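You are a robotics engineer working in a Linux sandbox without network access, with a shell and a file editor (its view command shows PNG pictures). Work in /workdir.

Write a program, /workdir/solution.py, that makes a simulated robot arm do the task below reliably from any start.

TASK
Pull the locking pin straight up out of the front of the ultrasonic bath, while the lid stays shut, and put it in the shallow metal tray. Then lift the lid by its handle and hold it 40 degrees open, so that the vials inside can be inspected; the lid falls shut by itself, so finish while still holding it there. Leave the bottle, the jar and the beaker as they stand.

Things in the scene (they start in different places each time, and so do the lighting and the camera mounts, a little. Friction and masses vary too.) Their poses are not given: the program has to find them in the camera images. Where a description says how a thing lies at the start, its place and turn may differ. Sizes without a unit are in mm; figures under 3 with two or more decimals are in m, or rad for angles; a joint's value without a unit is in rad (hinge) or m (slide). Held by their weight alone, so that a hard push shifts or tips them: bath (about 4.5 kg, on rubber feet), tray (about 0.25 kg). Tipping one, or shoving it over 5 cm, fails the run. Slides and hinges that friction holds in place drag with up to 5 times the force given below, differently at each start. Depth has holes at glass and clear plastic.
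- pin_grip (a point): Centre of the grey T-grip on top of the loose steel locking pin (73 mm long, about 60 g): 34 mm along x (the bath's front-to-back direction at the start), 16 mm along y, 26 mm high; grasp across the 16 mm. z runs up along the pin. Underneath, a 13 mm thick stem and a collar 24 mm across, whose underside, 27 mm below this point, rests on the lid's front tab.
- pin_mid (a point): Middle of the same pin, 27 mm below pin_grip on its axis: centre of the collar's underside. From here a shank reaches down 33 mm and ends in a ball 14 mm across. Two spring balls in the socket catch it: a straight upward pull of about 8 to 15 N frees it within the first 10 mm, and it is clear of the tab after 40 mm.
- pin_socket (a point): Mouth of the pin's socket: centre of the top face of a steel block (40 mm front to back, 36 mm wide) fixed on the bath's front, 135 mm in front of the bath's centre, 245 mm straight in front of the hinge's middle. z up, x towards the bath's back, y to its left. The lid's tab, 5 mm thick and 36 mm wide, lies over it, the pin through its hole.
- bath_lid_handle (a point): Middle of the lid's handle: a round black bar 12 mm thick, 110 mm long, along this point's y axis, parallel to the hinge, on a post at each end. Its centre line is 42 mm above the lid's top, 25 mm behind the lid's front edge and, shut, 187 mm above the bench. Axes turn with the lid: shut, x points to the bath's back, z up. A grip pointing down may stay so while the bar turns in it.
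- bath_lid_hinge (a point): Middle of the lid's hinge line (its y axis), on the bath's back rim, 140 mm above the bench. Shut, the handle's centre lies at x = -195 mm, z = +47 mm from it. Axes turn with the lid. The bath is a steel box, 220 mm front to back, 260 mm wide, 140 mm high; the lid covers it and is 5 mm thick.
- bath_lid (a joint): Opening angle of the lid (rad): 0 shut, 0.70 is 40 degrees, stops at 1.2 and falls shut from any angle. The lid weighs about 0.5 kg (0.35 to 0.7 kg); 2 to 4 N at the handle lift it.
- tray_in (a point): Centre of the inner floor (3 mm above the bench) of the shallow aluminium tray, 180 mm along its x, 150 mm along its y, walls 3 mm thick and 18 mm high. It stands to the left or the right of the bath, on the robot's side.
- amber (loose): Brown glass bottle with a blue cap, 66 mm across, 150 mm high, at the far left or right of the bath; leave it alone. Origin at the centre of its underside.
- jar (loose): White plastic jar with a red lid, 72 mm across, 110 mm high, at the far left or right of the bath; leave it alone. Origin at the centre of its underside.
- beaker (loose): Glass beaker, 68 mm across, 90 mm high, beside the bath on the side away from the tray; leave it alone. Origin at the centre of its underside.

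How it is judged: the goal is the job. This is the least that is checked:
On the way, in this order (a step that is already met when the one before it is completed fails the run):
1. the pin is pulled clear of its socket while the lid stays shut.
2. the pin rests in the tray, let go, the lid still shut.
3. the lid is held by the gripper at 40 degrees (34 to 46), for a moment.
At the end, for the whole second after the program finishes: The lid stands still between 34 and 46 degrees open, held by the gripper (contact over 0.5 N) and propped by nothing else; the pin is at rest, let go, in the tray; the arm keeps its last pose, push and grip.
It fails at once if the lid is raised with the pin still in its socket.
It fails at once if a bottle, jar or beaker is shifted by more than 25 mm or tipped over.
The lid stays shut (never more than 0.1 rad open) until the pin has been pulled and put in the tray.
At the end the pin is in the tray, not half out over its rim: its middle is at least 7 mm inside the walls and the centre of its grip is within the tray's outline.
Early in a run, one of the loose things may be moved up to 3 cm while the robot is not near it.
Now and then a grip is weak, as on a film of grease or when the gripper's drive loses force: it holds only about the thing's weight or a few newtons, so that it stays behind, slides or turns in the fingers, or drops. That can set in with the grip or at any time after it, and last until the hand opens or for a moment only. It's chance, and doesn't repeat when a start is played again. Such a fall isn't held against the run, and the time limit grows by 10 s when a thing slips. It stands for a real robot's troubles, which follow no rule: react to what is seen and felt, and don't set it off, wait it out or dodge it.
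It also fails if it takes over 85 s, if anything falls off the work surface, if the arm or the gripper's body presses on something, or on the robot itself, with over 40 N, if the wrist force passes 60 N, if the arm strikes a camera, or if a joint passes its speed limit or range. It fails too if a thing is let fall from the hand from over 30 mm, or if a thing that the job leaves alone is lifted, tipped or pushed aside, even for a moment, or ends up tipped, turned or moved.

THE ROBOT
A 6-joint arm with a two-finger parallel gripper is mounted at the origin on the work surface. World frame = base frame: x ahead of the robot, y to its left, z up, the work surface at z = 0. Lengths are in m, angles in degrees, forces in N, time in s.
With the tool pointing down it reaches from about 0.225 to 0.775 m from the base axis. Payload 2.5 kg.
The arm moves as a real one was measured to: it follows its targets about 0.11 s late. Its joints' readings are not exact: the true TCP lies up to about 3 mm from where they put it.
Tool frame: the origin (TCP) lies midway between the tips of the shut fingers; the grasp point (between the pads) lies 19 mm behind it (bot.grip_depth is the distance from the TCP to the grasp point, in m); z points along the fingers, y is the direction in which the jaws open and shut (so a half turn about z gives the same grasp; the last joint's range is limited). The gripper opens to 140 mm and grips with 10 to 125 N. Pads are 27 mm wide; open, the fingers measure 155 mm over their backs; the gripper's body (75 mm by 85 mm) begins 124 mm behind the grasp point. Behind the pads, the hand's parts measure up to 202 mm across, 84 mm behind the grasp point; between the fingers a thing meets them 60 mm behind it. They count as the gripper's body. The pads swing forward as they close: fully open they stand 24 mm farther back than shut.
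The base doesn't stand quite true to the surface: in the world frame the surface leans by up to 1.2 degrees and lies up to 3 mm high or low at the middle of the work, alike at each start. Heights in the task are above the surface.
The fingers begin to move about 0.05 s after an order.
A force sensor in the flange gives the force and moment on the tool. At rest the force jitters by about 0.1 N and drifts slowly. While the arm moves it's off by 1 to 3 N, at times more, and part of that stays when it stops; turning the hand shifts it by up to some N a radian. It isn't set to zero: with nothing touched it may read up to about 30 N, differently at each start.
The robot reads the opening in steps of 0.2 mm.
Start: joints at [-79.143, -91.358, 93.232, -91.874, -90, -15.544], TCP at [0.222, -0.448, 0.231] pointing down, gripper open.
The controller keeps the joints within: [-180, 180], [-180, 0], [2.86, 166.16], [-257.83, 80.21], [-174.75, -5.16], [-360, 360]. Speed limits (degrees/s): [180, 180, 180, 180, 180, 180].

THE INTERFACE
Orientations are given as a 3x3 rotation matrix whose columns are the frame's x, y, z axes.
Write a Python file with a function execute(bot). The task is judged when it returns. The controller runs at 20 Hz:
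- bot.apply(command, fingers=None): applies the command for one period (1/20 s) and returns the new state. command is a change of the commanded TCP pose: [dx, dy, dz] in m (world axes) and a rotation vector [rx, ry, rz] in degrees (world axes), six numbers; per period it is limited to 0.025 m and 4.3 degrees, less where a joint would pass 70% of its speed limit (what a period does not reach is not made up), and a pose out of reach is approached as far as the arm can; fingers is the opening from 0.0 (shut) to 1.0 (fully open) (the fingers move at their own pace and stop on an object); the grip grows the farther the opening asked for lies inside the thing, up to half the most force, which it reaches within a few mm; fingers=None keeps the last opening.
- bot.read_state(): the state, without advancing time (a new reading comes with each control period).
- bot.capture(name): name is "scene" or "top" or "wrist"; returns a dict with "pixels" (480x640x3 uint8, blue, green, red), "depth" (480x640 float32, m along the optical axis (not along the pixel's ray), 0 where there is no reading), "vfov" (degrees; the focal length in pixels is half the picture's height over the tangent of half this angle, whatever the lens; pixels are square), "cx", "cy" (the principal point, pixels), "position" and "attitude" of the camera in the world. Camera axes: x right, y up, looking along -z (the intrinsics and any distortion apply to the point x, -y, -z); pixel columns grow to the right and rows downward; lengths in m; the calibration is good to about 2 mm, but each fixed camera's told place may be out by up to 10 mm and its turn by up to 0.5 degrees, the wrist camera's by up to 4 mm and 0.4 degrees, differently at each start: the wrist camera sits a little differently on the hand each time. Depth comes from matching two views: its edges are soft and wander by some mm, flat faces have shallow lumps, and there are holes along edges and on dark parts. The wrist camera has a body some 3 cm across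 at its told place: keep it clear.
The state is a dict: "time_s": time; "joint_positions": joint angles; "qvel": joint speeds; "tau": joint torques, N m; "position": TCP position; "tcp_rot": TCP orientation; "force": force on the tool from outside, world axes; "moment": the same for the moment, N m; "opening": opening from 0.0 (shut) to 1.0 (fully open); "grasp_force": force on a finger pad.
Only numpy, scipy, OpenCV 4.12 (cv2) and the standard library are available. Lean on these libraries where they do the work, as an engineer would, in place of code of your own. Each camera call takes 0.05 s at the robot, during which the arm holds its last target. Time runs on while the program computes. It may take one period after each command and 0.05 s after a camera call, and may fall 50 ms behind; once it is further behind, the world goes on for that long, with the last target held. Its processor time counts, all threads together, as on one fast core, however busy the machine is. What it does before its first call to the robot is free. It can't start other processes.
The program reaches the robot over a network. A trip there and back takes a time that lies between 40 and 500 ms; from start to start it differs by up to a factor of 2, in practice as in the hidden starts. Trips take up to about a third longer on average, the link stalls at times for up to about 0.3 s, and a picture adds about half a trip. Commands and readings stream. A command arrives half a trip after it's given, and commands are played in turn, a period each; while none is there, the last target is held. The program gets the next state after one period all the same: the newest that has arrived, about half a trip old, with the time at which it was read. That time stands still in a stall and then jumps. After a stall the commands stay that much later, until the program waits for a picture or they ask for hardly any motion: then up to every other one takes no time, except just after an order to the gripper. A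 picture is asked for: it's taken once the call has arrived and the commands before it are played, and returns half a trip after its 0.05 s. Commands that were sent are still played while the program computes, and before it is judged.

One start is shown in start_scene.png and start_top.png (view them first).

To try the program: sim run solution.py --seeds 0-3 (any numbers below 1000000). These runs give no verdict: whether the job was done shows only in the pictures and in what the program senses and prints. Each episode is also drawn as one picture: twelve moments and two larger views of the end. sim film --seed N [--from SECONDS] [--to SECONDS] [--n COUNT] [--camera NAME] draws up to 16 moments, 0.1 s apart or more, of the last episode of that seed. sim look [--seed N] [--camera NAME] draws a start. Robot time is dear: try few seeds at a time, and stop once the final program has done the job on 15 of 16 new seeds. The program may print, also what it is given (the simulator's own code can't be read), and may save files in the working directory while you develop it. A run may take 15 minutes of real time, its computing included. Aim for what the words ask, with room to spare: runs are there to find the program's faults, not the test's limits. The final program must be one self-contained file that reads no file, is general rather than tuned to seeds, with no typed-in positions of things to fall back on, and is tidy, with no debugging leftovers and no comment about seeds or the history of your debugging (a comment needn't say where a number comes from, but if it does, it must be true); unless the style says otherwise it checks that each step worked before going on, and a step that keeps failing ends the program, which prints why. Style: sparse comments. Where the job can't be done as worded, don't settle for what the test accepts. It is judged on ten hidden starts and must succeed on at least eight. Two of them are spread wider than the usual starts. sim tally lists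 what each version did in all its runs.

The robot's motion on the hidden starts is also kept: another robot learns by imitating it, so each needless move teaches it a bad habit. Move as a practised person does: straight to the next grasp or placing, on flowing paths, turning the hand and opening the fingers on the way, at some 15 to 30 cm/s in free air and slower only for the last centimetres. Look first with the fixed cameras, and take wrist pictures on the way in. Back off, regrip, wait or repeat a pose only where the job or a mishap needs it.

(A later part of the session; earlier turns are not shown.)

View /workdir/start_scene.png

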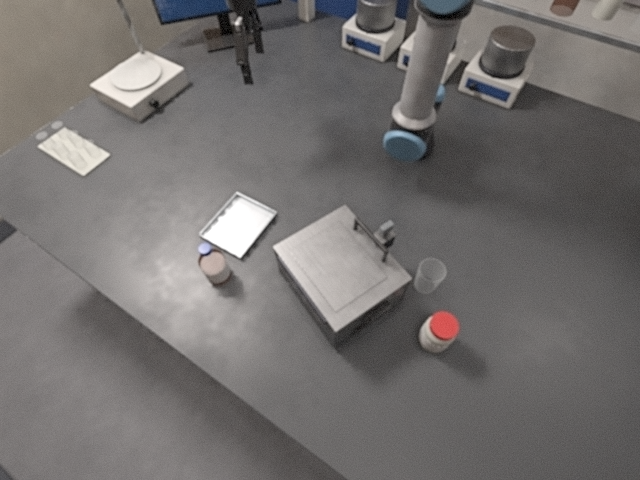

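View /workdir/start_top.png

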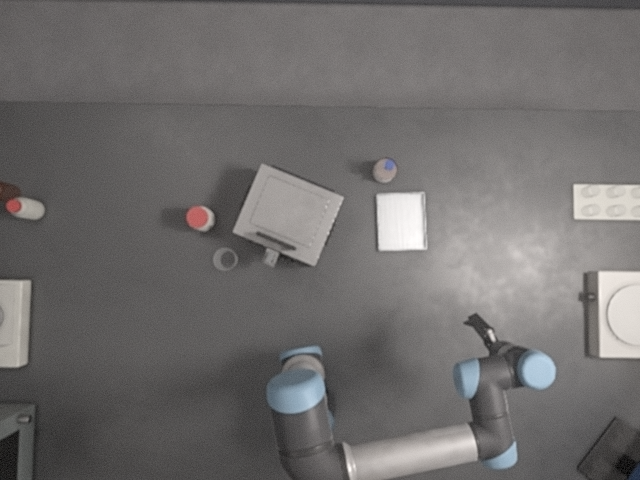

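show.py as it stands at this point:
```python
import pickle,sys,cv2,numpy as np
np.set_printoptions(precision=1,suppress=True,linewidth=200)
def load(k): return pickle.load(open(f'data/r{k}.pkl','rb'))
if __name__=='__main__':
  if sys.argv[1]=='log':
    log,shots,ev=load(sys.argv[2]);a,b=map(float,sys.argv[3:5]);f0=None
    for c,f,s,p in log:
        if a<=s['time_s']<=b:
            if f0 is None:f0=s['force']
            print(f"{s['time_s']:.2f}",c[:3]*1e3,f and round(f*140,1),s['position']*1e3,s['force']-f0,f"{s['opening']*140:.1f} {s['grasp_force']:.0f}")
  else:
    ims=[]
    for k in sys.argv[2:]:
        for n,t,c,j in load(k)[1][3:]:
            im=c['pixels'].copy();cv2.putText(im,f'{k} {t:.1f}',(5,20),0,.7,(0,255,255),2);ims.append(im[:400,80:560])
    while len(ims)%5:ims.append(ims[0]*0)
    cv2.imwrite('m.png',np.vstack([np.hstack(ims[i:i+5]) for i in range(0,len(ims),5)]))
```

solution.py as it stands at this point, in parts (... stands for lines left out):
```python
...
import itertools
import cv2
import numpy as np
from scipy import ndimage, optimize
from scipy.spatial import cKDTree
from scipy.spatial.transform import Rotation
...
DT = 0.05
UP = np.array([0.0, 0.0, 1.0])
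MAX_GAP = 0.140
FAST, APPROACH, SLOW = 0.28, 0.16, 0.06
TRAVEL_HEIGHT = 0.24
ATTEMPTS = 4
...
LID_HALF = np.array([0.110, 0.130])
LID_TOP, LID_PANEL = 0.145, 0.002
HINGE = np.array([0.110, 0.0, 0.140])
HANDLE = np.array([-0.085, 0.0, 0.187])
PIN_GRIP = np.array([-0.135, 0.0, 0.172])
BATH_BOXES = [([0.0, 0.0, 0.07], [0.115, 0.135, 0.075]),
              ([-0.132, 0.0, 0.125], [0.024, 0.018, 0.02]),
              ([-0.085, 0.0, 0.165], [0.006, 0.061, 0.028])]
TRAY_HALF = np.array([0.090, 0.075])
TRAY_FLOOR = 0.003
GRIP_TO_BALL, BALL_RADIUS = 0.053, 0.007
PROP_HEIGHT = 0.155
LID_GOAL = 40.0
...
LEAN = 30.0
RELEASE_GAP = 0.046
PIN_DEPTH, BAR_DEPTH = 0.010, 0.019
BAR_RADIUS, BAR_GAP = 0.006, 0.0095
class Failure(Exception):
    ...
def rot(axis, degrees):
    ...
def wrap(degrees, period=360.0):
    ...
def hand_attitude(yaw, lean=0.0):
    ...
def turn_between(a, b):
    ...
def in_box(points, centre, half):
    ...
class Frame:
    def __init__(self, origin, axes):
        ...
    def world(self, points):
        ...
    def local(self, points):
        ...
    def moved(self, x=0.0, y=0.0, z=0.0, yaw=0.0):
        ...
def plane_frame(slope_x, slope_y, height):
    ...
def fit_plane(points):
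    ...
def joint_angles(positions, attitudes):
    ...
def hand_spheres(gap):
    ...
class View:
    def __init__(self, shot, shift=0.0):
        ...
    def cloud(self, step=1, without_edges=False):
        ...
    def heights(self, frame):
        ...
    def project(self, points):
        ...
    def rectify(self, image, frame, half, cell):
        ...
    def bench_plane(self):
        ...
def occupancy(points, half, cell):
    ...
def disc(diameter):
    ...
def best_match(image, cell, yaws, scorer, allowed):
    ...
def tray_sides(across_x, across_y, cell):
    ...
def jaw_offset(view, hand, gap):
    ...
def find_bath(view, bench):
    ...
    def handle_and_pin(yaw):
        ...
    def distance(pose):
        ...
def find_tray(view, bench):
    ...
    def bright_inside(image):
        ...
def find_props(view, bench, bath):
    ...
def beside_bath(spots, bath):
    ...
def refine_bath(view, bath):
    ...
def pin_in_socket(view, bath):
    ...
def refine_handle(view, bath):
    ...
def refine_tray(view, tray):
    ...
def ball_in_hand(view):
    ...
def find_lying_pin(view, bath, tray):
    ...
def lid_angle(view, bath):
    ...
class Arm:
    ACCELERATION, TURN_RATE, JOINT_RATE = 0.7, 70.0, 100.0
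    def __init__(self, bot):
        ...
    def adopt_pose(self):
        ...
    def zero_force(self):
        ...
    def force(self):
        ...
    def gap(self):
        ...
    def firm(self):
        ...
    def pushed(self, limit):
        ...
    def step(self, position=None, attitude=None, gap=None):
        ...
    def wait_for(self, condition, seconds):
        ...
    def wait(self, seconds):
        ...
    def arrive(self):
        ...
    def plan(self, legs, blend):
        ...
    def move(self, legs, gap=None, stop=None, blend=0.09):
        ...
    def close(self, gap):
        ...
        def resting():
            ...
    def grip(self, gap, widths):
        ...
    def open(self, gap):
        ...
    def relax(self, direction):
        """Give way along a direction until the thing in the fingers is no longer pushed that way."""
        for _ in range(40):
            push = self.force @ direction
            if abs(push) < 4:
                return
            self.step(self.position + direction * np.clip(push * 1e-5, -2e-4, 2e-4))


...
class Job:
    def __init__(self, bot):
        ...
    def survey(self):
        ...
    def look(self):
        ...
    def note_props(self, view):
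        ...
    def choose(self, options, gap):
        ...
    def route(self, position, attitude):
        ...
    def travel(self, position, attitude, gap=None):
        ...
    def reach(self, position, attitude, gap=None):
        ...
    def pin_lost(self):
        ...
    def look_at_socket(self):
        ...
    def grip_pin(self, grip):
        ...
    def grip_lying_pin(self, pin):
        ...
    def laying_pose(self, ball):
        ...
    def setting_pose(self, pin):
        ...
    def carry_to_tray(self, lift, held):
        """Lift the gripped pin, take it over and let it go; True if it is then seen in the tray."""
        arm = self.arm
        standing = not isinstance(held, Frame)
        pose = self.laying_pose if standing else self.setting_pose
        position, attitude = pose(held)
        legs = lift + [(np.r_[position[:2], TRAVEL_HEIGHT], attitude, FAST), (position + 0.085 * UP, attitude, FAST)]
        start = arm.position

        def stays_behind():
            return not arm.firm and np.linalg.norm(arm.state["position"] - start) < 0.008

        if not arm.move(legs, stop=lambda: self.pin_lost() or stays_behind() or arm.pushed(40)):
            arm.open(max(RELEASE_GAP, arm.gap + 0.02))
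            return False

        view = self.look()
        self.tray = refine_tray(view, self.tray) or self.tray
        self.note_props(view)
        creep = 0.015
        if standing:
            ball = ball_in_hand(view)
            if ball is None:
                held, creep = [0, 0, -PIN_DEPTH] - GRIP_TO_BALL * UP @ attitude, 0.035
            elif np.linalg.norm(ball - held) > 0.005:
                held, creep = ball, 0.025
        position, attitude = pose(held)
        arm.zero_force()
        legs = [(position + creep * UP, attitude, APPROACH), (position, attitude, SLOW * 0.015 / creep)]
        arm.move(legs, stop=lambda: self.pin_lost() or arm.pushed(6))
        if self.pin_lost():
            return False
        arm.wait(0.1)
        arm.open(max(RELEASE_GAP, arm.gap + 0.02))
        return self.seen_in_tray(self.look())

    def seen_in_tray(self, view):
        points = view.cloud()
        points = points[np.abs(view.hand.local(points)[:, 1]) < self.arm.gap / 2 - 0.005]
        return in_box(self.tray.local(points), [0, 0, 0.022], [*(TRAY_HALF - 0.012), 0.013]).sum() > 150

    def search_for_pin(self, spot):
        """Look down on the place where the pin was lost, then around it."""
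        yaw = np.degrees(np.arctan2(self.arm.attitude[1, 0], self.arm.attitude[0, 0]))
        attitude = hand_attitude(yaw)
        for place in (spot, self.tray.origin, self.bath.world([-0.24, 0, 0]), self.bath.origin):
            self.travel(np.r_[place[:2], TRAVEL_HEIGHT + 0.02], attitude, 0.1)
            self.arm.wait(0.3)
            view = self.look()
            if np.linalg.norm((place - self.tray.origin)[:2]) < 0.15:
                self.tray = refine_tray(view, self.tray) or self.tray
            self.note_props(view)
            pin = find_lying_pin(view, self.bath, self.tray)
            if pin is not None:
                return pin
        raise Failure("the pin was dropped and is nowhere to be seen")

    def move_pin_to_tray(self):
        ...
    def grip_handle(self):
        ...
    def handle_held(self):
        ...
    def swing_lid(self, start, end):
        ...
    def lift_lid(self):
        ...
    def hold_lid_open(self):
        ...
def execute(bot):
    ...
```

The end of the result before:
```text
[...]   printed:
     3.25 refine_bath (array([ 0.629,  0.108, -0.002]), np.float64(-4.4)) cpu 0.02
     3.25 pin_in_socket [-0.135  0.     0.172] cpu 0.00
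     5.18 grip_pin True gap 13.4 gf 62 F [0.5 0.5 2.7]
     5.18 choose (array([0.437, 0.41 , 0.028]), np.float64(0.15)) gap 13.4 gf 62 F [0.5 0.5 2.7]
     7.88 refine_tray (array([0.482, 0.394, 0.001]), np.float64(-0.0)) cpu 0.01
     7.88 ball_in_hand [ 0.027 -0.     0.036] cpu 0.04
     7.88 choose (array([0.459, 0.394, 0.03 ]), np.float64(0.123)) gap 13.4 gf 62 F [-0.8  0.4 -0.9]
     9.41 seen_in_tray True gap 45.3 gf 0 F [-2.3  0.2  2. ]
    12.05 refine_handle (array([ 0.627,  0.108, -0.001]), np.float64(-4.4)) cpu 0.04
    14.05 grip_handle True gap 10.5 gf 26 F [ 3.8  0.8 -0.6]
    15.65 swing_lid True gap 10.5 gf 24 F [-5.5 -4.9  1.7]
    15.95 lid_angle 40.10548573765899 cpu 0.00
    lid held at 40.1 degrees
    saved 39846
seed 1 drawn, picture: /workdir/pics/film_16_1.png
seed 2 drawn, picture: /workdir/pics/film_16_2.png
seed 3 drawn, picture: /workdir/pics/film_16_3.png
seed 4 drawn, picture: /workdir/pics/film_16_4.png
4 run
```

```bash
cd /workdir; python3 show.py im 39509 40976 42339 39846; cat > traj.py <<'E'
from show import *
ims=[]
for k in sys.argv[1:]:
    log=load(k)[0];t=np.array([s['time_s'] for _,_,s,_ in log]);P=np.array([s['position'] for _,_,s,_ in log])
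    im=np.full((400,1900,3),255,np.uint8)
    def pl(x,y,c): cv2.polylines(im,[np.int32(np.c_[x,y])],False,c,1,cv2.LINE_AA)
    pl(250-P[:,1]*500,400-P[:,0]*500,(0,0,0));pl(900-P[:,1]*800,390-P[:,2]*1000,(0,0,0))
    ok=np.r_[True,np.diff(t)>0];t=t[ok];P=P[ok];v=np.linalg.norm(np.gradient(P,t,axis=0),axis=1)
    pl(1300+t*30,390-v*1000,(200,0,0));F=np.array([s['force'] for _,_,s,_ in log])[ok];pl(1300+t*30,100-np.linalg.norm(F-F[0],axis=1)*4,(0,0,200))
    ims.append(im)
cv2.imwrite('m2.png',np.vstack(ims))
E
python3 traj.py 39509 40976 42339
```

View /workdir/m.png

View /workdir/m2.png

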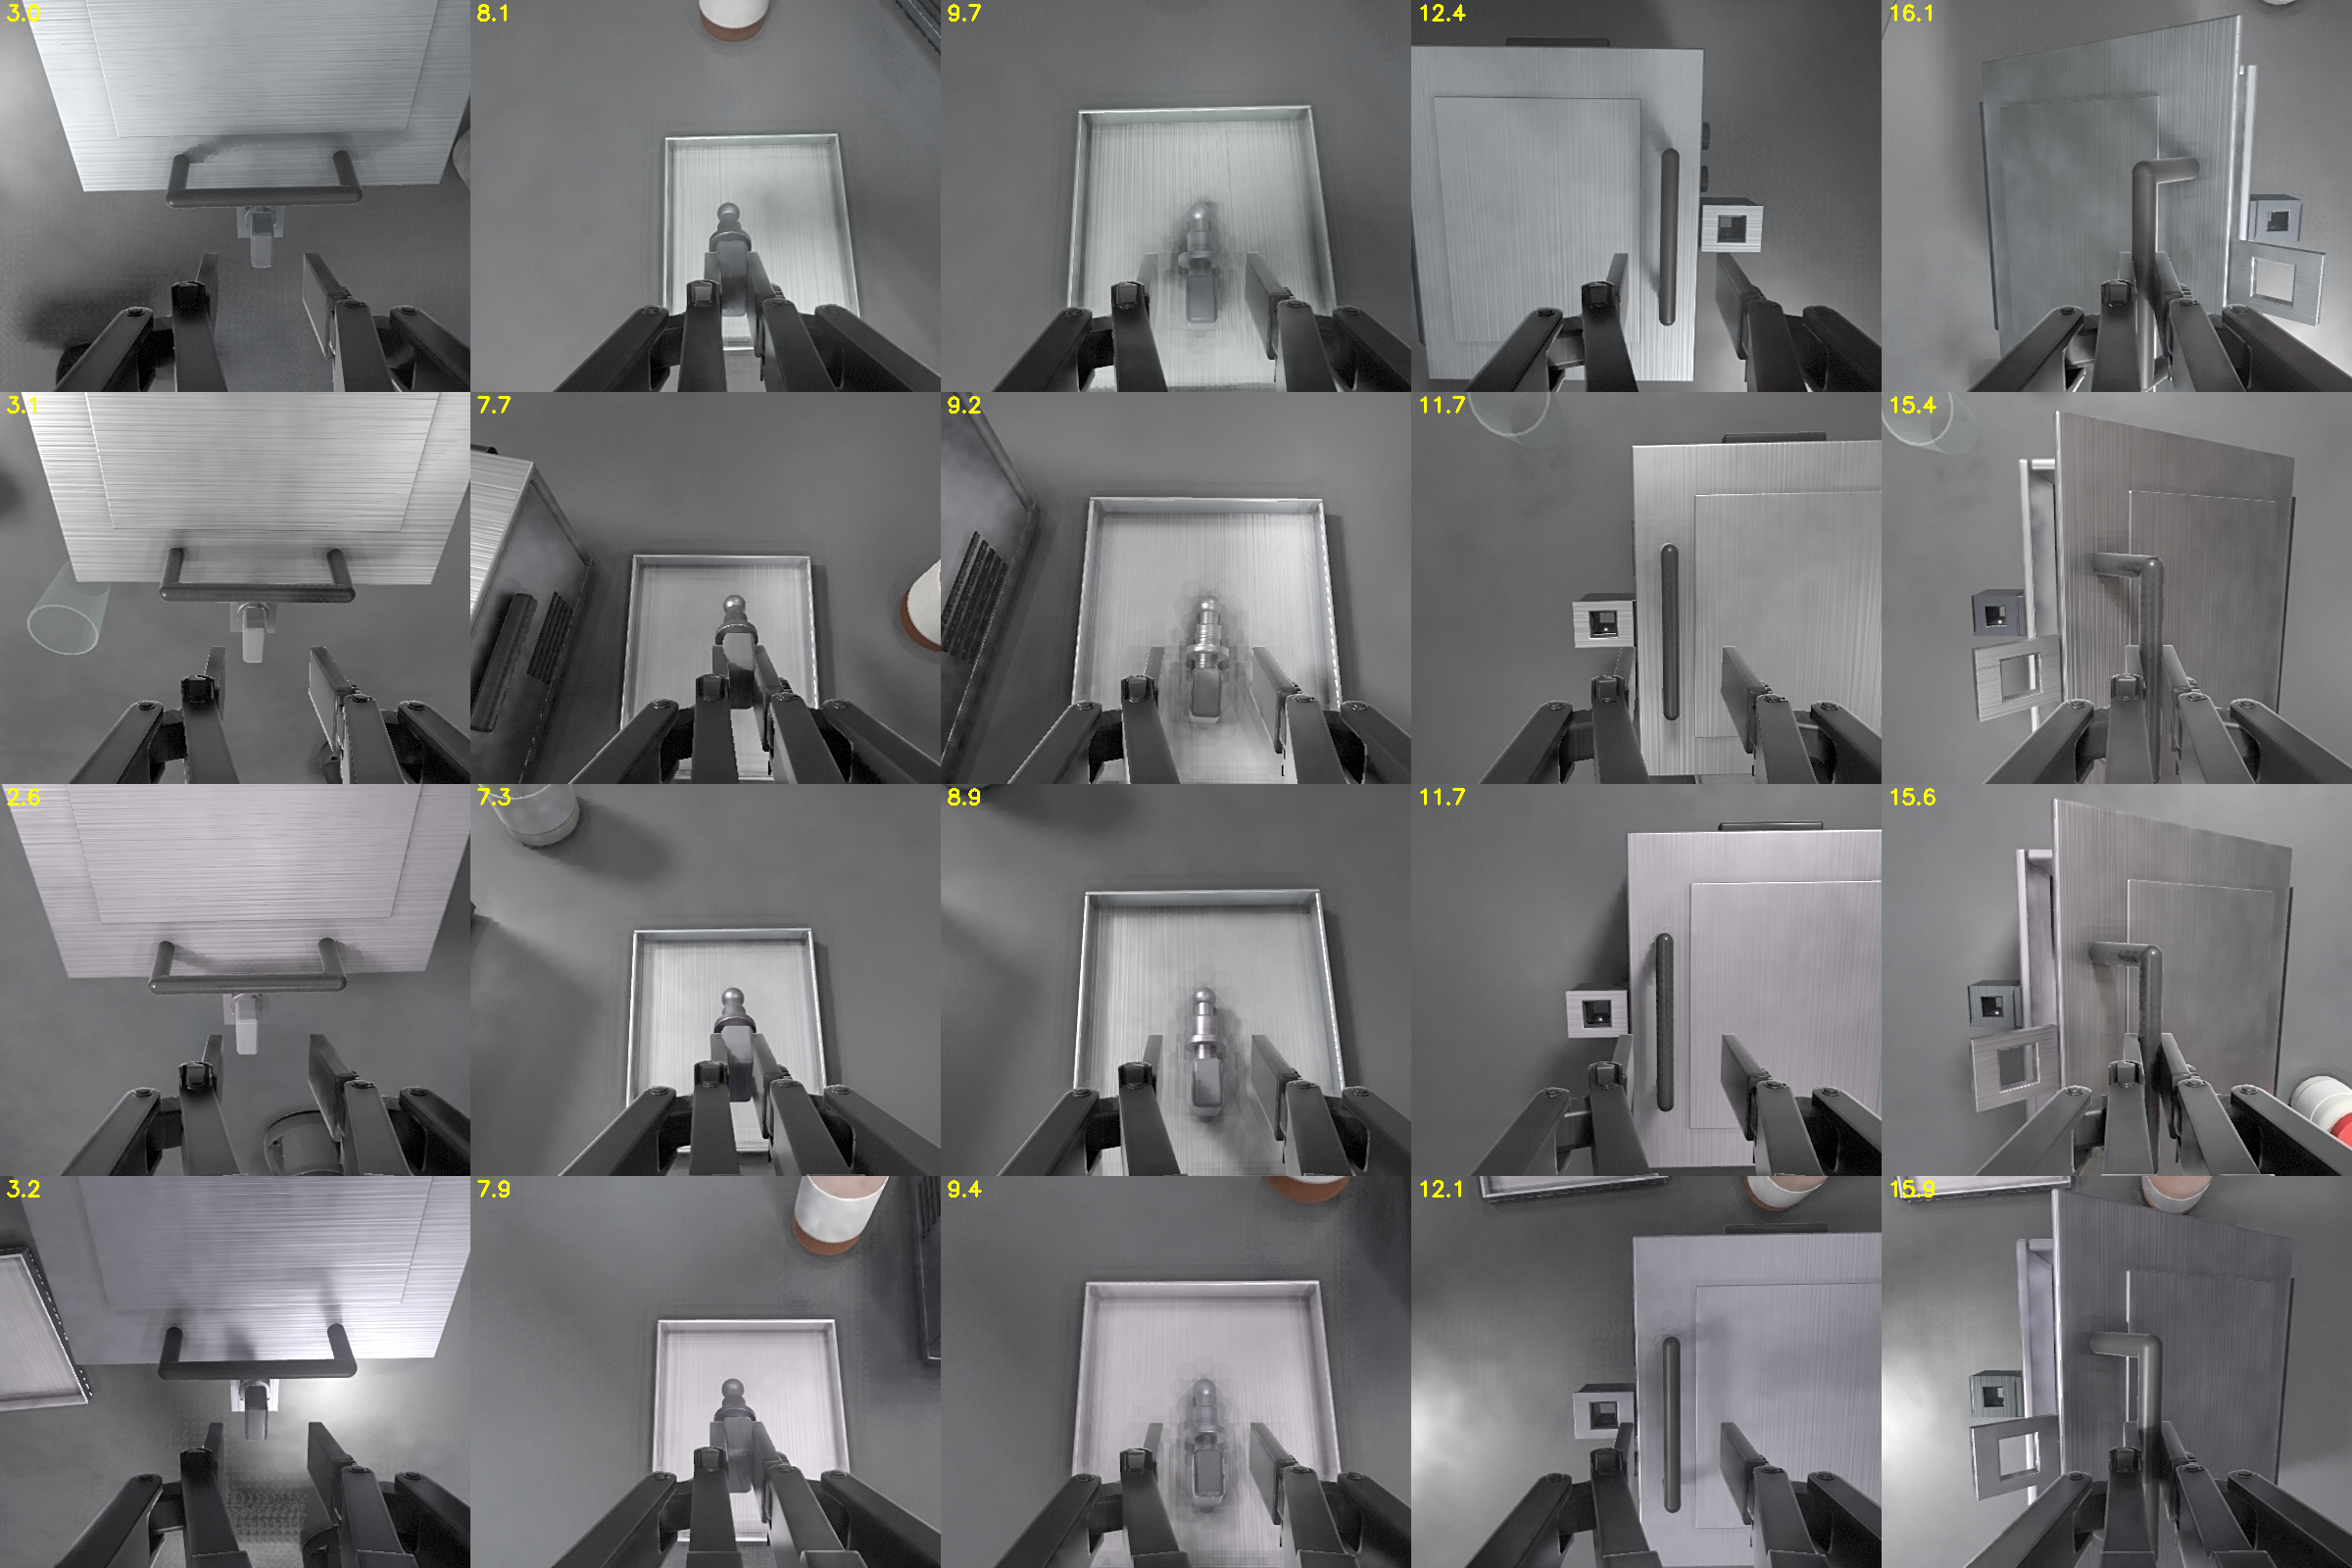

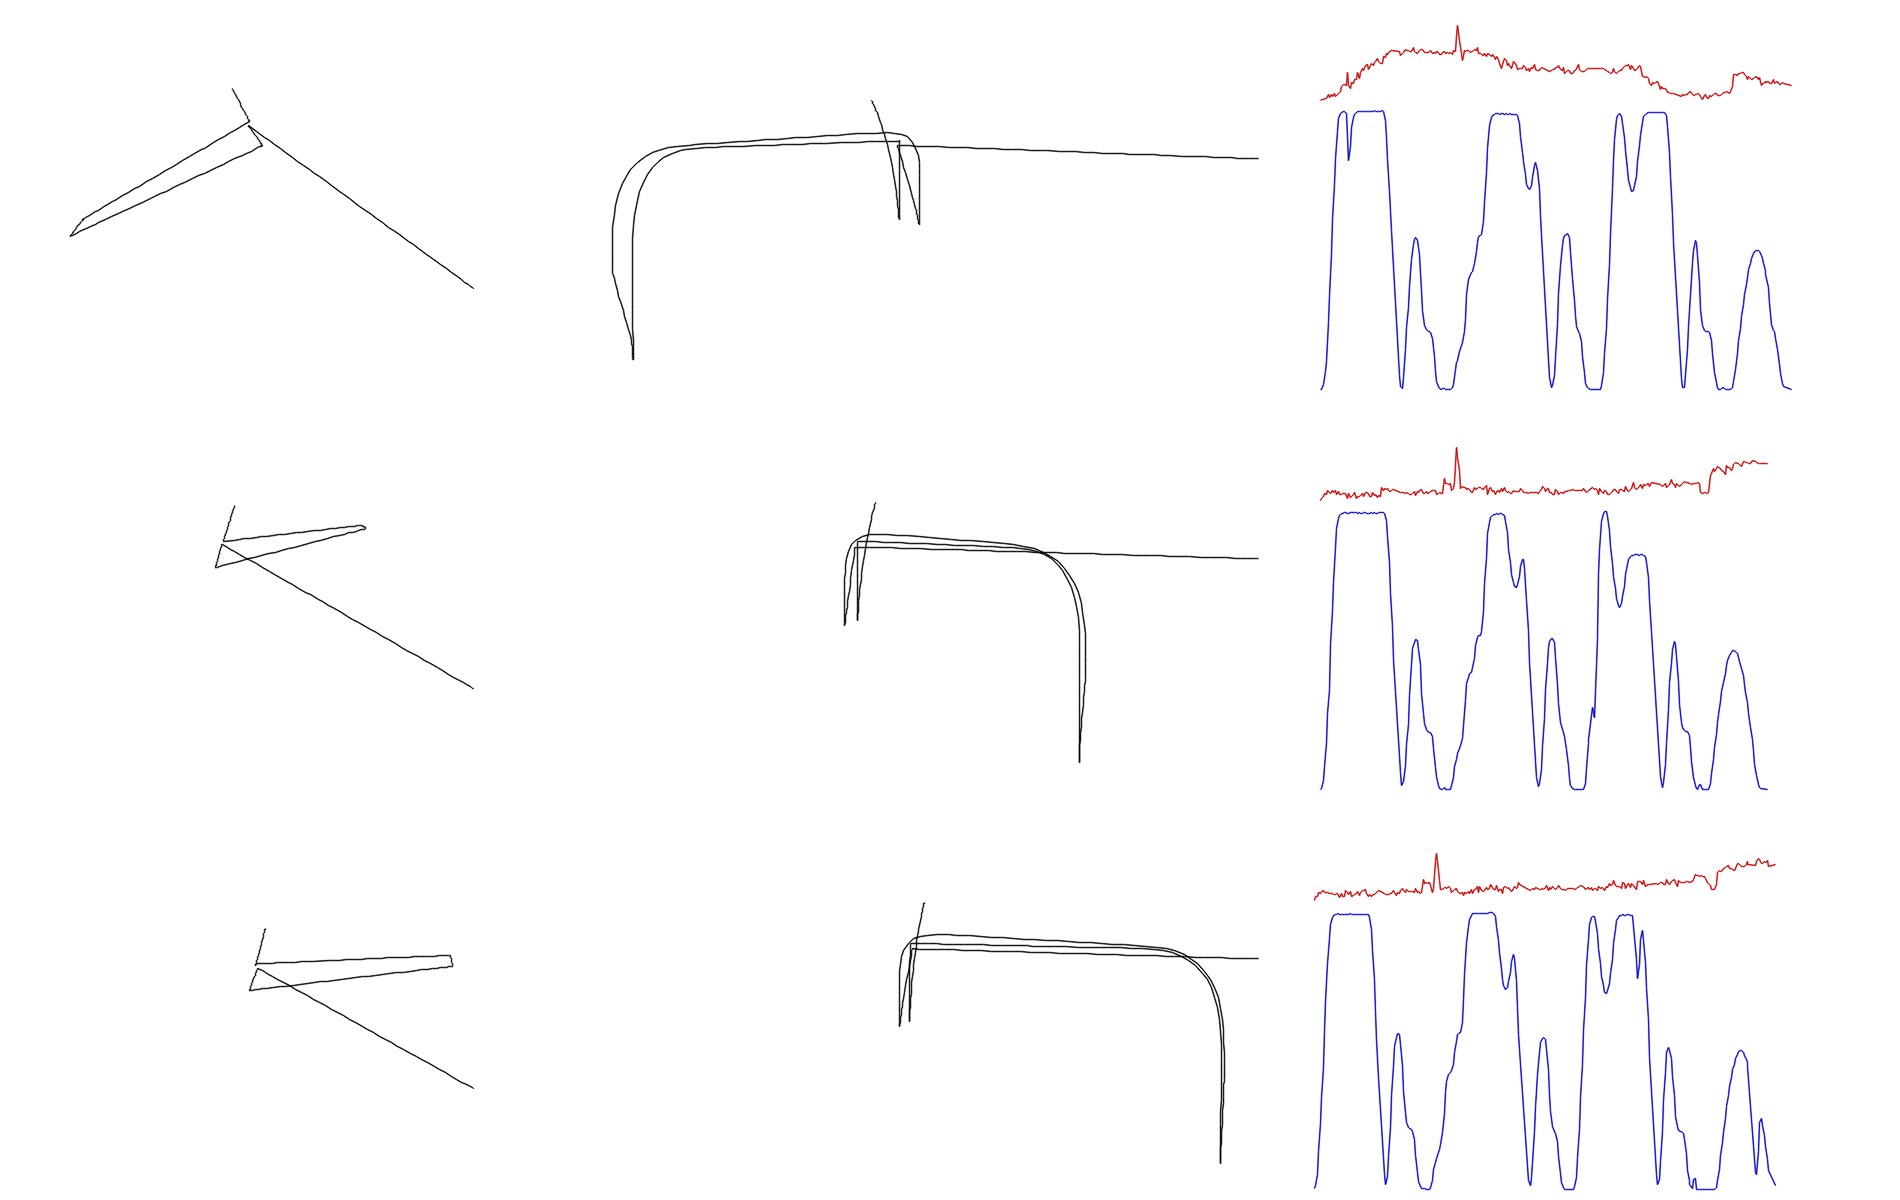

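```bash
cd /workdir; cat > ed.py <<'E'
s=open('solution.py').read()
def rep(a,b):
    global s
    assert s.count(a)==1,a
    s=s.replace(a,b)
def between(a,b,new):
    global s
    i=s.index(a);j=s.index(b,i);s=s[:i]+new+s[j:]
def save(): open('solution.py','w').write(s)
E
python3 - <<'E'
from ed import *
between("        position, attitude = pose(held)\n        arm.zero_force()","    def seen_in_tray",'''        return self.set_down(*pose(held), creep) and self.seen_in_tray(self.look())

    def set_down(self, position, attitude, creep):
        """Lower the pin, creeping for the last `creep` metres, and let go; False if it is lost on the way."""
        arm = self.arm

        def touching():
            return arm.force[2] > 6 and arm.state["position"][2] < position[2] + creep

        arm.zero_force()
        legs = [(position + creep * UP, attitude, APPROACH), (position, attitude, SLOW * 0.015 / creep)]
        arm.move(legs, stop=lambda: self.pin_lost() or touching() or arm.pushed(25))
        if arm.pushed(25) and not touching():
            raise Failure("something is in the way above the tray")
        arm.wait(0.1)
        lost = self.pin_lost()
        arm.open(max(RELEASE_GAP, arm.gap + 0.02))
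        return not lost

''')
rep("if abs(push) < 4:","if abs(push) < 5:")
rep('''        for place in (spot, self.tray.origin, self.bath.world([-0.24, 0, 0]), self.bath.origin):''',
'''        side = np.sign(self.bath.local(self.tray.origin)[1])
        around = self.bath.world([[-0.22, 0, 0], [-0.05, 0.2 * side, 0], [0, 0, 0], [-0.1, -0.2 * side, 0]])
        for place in (spot, self.tray.origin, *around):''')
save()
E
cat > fault.py <<'E'

def make(kind,arg):
    S={'n':0,'done':False}
    def hook(s,f):
        if not s.log or S['done']: return f
        st=s.st; job=s.job
        if S['n']:
            S['n']+=1
            if S['n']>(5 if kind!='stay' else 16): S['done']=True; return s.f/1.0
            return None
        L=job.bath.local(job.arm.position)
        if st['grasp_force']>5:
            pin=s.f==0
            if (kind=='drop' and pin and np.hypot(L[0]+.14,L[1])>arg) or (kind=='up' and pin and L[2]>arg) or (kind=='lid' and not pin and L[2]>arg) or (kind=='low' and pin and L[2]<arg):
                S['n']=1; print('FAULT',s.t); return (0.022 if kind!='lid' else .06)/.14
        return f
    return hook
E
run(){ (cat solution.py wrap.py fault.py; echo "HOOK=make($1)") > dev_$2.py; sim run dev_$2.py --seeds $2 | grep -v drawn; }
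run "'drop',.05" 2; run "'drop',.15" 3; run "'up',.215" 4; run "'lid',.20" 5
```

```text
seed 2: ran (28.13 s, 0.41 s of it while the program computed)
  peaks (forces smoothed over 0.04 s; joint_speed as a share of its limit): {'wrist_N': 11.78, 'joint_speed': 0.37}
  printed:
     3.12 refine_bath (array([0.601, 0.03 , 0.003]), np.float64(-16.8)) cpu 0.02
     3.12 pin_in_socket [-0.135  0.     0.172] cpu 0.00
     4.90 grip_pin True gap 13.1 gf 62 F [ 1.1 -0.6  3.6]
     4.90 choose (array([ 0.543, -0.232,  0.029]), np.float64(0.069)) gap 13.1 gf 62 F [ 1.1 -0.6  3.6]
    FAULT 6.0417
    the pin did not get to the tray; looking for it again
     7.48 refine_tray (array([ 0.572, -0.226,  0.001]), np.float64(-5.0)) cpu 0.01
     7.48 find_lying_pin None cpu 0.06
     8.92 refine_tray (array([ 0.572, -0.226,  0.   ]), np.float64(-5.0)) cpu 0.01
     8.92 find_lying_pin None cpu 0.12
    11.23 find_lying_pin (array([ 0.239,  0.078, -0.001]), np.float64(-88.8)) cpu 0.23
    11.23 choose (array([0.239, 0.077, 0.008]), np.float64(0.016)) gap 99.9 gf 0 F [-0.9  0.5  0.2]
    11.23 choose (array([0.24 , 0.054, 0.007]), np.float64(0.038)) gap 99.9 gf 0 F [-0.9  0.5  0.2]
    15.36 grip_lying_pin True gap 30.2 gf 61 F [ 0.1  0.  11.4]
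    15.36 choose (array([ 0.585, -0.207,  0.015]), np.float64(0.056)) gap 30.2 gf 61 F [ 0.1  0.  11.4]
    18.72 refine_tray (array([ 0.576, -0.224,  0.   ]), np.float64(-5.0)) cpu 0.01
    18.72 choose (array([ 0.589, -0.205,  0.015]), np.float64(0.054)) gap 30.0 gf 61 F [-1.3 -0.4 -1.6]
    20.43 seen_in_tray True gap 49.8 gf 0 F [-0.2 -0.4  2. ]
    22.81 refine_handle (array([0.602, 0.03 , 0.002]), np.float64(-16.8)) cpu 0.05
    24.52 grip_handle True gap 10.5 gf 25 F [-1.2  0.   2.3]
    26.12 swing_lid True gap 10.5 gf 23 F [-5.5 -1.3 -0.8]
    26.37 lid_angle 39.92792017080556 cpu 0.00
    lid held at 39.9 degrees
    saved 40976
1 run
seed 3: ran (23.94 s, 0.33 s of it while the program computed)
  peaks (forces smoothed over 0.04 s; joint_speed as a share of its limit): {'wrist_N': 10.28, 'joint_speed': 0.46}
  printed:
     2.61 refine_bath (array([ 0.558, -0.031,  0.001]), np.float64(-13.4)) cpu 0.02
     2.61 pin_in_socket [-0.135  0.     0.173] cpu 0.00
     4.24 grip_pin True gap 13.1 gf 62 F [ 1.  -0.2  4.3]
     4.24 choose (array([ 0.467, -0.405,  0.027]), np.float64(0.182)) gap 13.1 gf 62 F [ 1.  -0.2  4.3]
    FAULT 5.7917
    the pin did not get to the tray; looking for it again
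     7.44 refine_tray (array([ 0.514, -0.401, -0.002]), np.float64(-0.0)) cpu 0.00
     7.44 find_lying_pin (array([ 0.291, -0.226, -0.003]), np.float64(-103.4)) cpu 0.24
     7.44 choose (array([ 0.291, -0.226,  0.001]), np.float64(0.104)) gap 99.9 gf 0 F [-0.2 -0.4 -0.9]
     7.44 choose (array([ 0.285, -0.249,  0.001]), np.float64(0.103)) gap 99.9 gf 0 F [-0.2 -0.4 -0.9]
    11.54 grip_lying_pin True gap 30.5 gf 61 F [ 0.1 -0.5  6.2]
    11.54 choose (array([ 0.52 , -0.378,  0.008]), np.float64(0.142)) gap 30.5 gf 61 F [ 0.1 -0.5  6.2]
    14.34 refine_tray (array([ 0.512, -0.403, -0.001]), np.float64(-0.0)) cpu 0.01
    14.34 choose (array([ 0.518, -0.38 ,  0.009]), np.float64(0.145)) gap 30.5 gf 61 F [ 0.3 -0.1 -1.9]
    15.86 seen_in_tray True gap 50.5 gf 0 F [ 0.3 -0.3  1.8]
    18.66 refine_handle (array([ 0.555, -0.031,  0.002]), np.float64(-13.4)) cpu 0.03
    20.51 grip_handle True gap 10.5 gf 24 F [ 4.7 -1.3 -0.7]
    22.11 swing_lid True gap 10.3 gf 23 F [-2.3 -4.4 -4.8]
    22.41 lid_angle 39.6771720924985 cpu 0.00
    lid held at 39.7 degrees
    saved 42339
1 run
seed 4: ran (18.73 s, 0.82 s of it while the program computed)
  peaks (forces smoothed over 0.04 s; joint_speed as a share of its limit): {'wrist_N': 10.59, 'joint_speed': 0.32}
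  printed:
     3.24 refine_bath (array([ 0.629,  0.108, -0.002]), np.float64(-4.5)) cpu 0.02
     3.24 pin_in_socket [-0.135  0.     0.172] cpu 0.00
     5.12 grip_pin True gap 13.4 gf 62 F [1.  0.3 2.9]
     5.12 choose (array([0.437, 0.41 , 0.028]), np.float64(0.15)) gap 13.4 gf 62 F [1.  0.3 2.9]
    FAULT 5.8833
    the pin did not get to the tray; looking for it again
     7.62 find_lying_pin None cpu 0.22
     9.58 refine_tray (array([ 0.482,  0.394, -0.   ]), np.float64(-0.0)) cpu 0.01
     9.58 find_lying_pin None cpu 0.08
    11.59 find_lying_pin None cpu 0.16
    13.57 refine_tray (array([ 0.48 ,  0.392, -0.   ]), np.float64(-0.0)) cpu 0.01
    13.57 find_lying_pin None cpu 0.06
    15.21 find_lying_pin None cpu 0.13
    17.00 find_lying_pin None cpu 0.17
    giving up: the pin was dropped and is nowhere to be seen
    saved 39846
1 run
seed 5: ran (21.58 s, 0.06 s of it while the program computed)
  peaks (forces smoothed over 0.04 s; joint_speed as a share of its limit): {'wrist_N': 10.43, 'joint_speed': 0.54}
  printed:
     3.11 refine_bath (array([ 0.616,  0.028, -0.001]), np.float64(12.2)) cpu 0.02
     3.11 pin_in_socket [-0.135  0.     0.172] cpu 0.00
     5.09 grip_pin True gap 13.3 gf 62 F [0.8 0.7 4.1]
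     5.09 choose (array([ 0.366, -0.247,  0.025]), np.float64(0.091)) gap 13.3 gf 62 F [0.8 0.7 4.1]
     7.70 refine_tray (array([ 0.369, -0.233, -0.002]), np.float64(-5.0)) cpu 0.01
     7.70 ball_in_hand [0.027 0.    0.035] cpu 0.02
     7.70 choose (array([ 0.36 , -0.257,  0.027]), np.float64(0.087)) gap 13.3 gf 62 F [-8.1 -1.8 -5.6]
     9.28 seen_in_tray True gap 46.0 gf 0 F [0.2 1.2 2.4]
    12.18 refine_handle (array([0.612, 0.028, 0.   ]), np.float64(12.2)) cpu 0.03
    13.99 grip_handle True gap 10.5 gf 25 F [-2.3 -0.4  3.1]
    FAULT 14.5417
    15.18 swing_lid False gap 10.5 gf 0 F [-0.2 -0.1  0.6]
    the lid is not held open; taking the handle again
    16.20 refine_handle (array([0.612, 0.028, 0.   ]), np.float64(12.2)) cpu 0.03
    18.02 grip_handle True gap 10.5 gf 25 F [-0.4  0.1  2.2]
    19.62 swing_lid True gap 10.5 gf 24 F [-4.4 -1.4  0.8]
    19.93 lid_angle 40.055406988094184 cpu 0.00
    lid held at 40.1 degrees
    saved 40903
1 run
```

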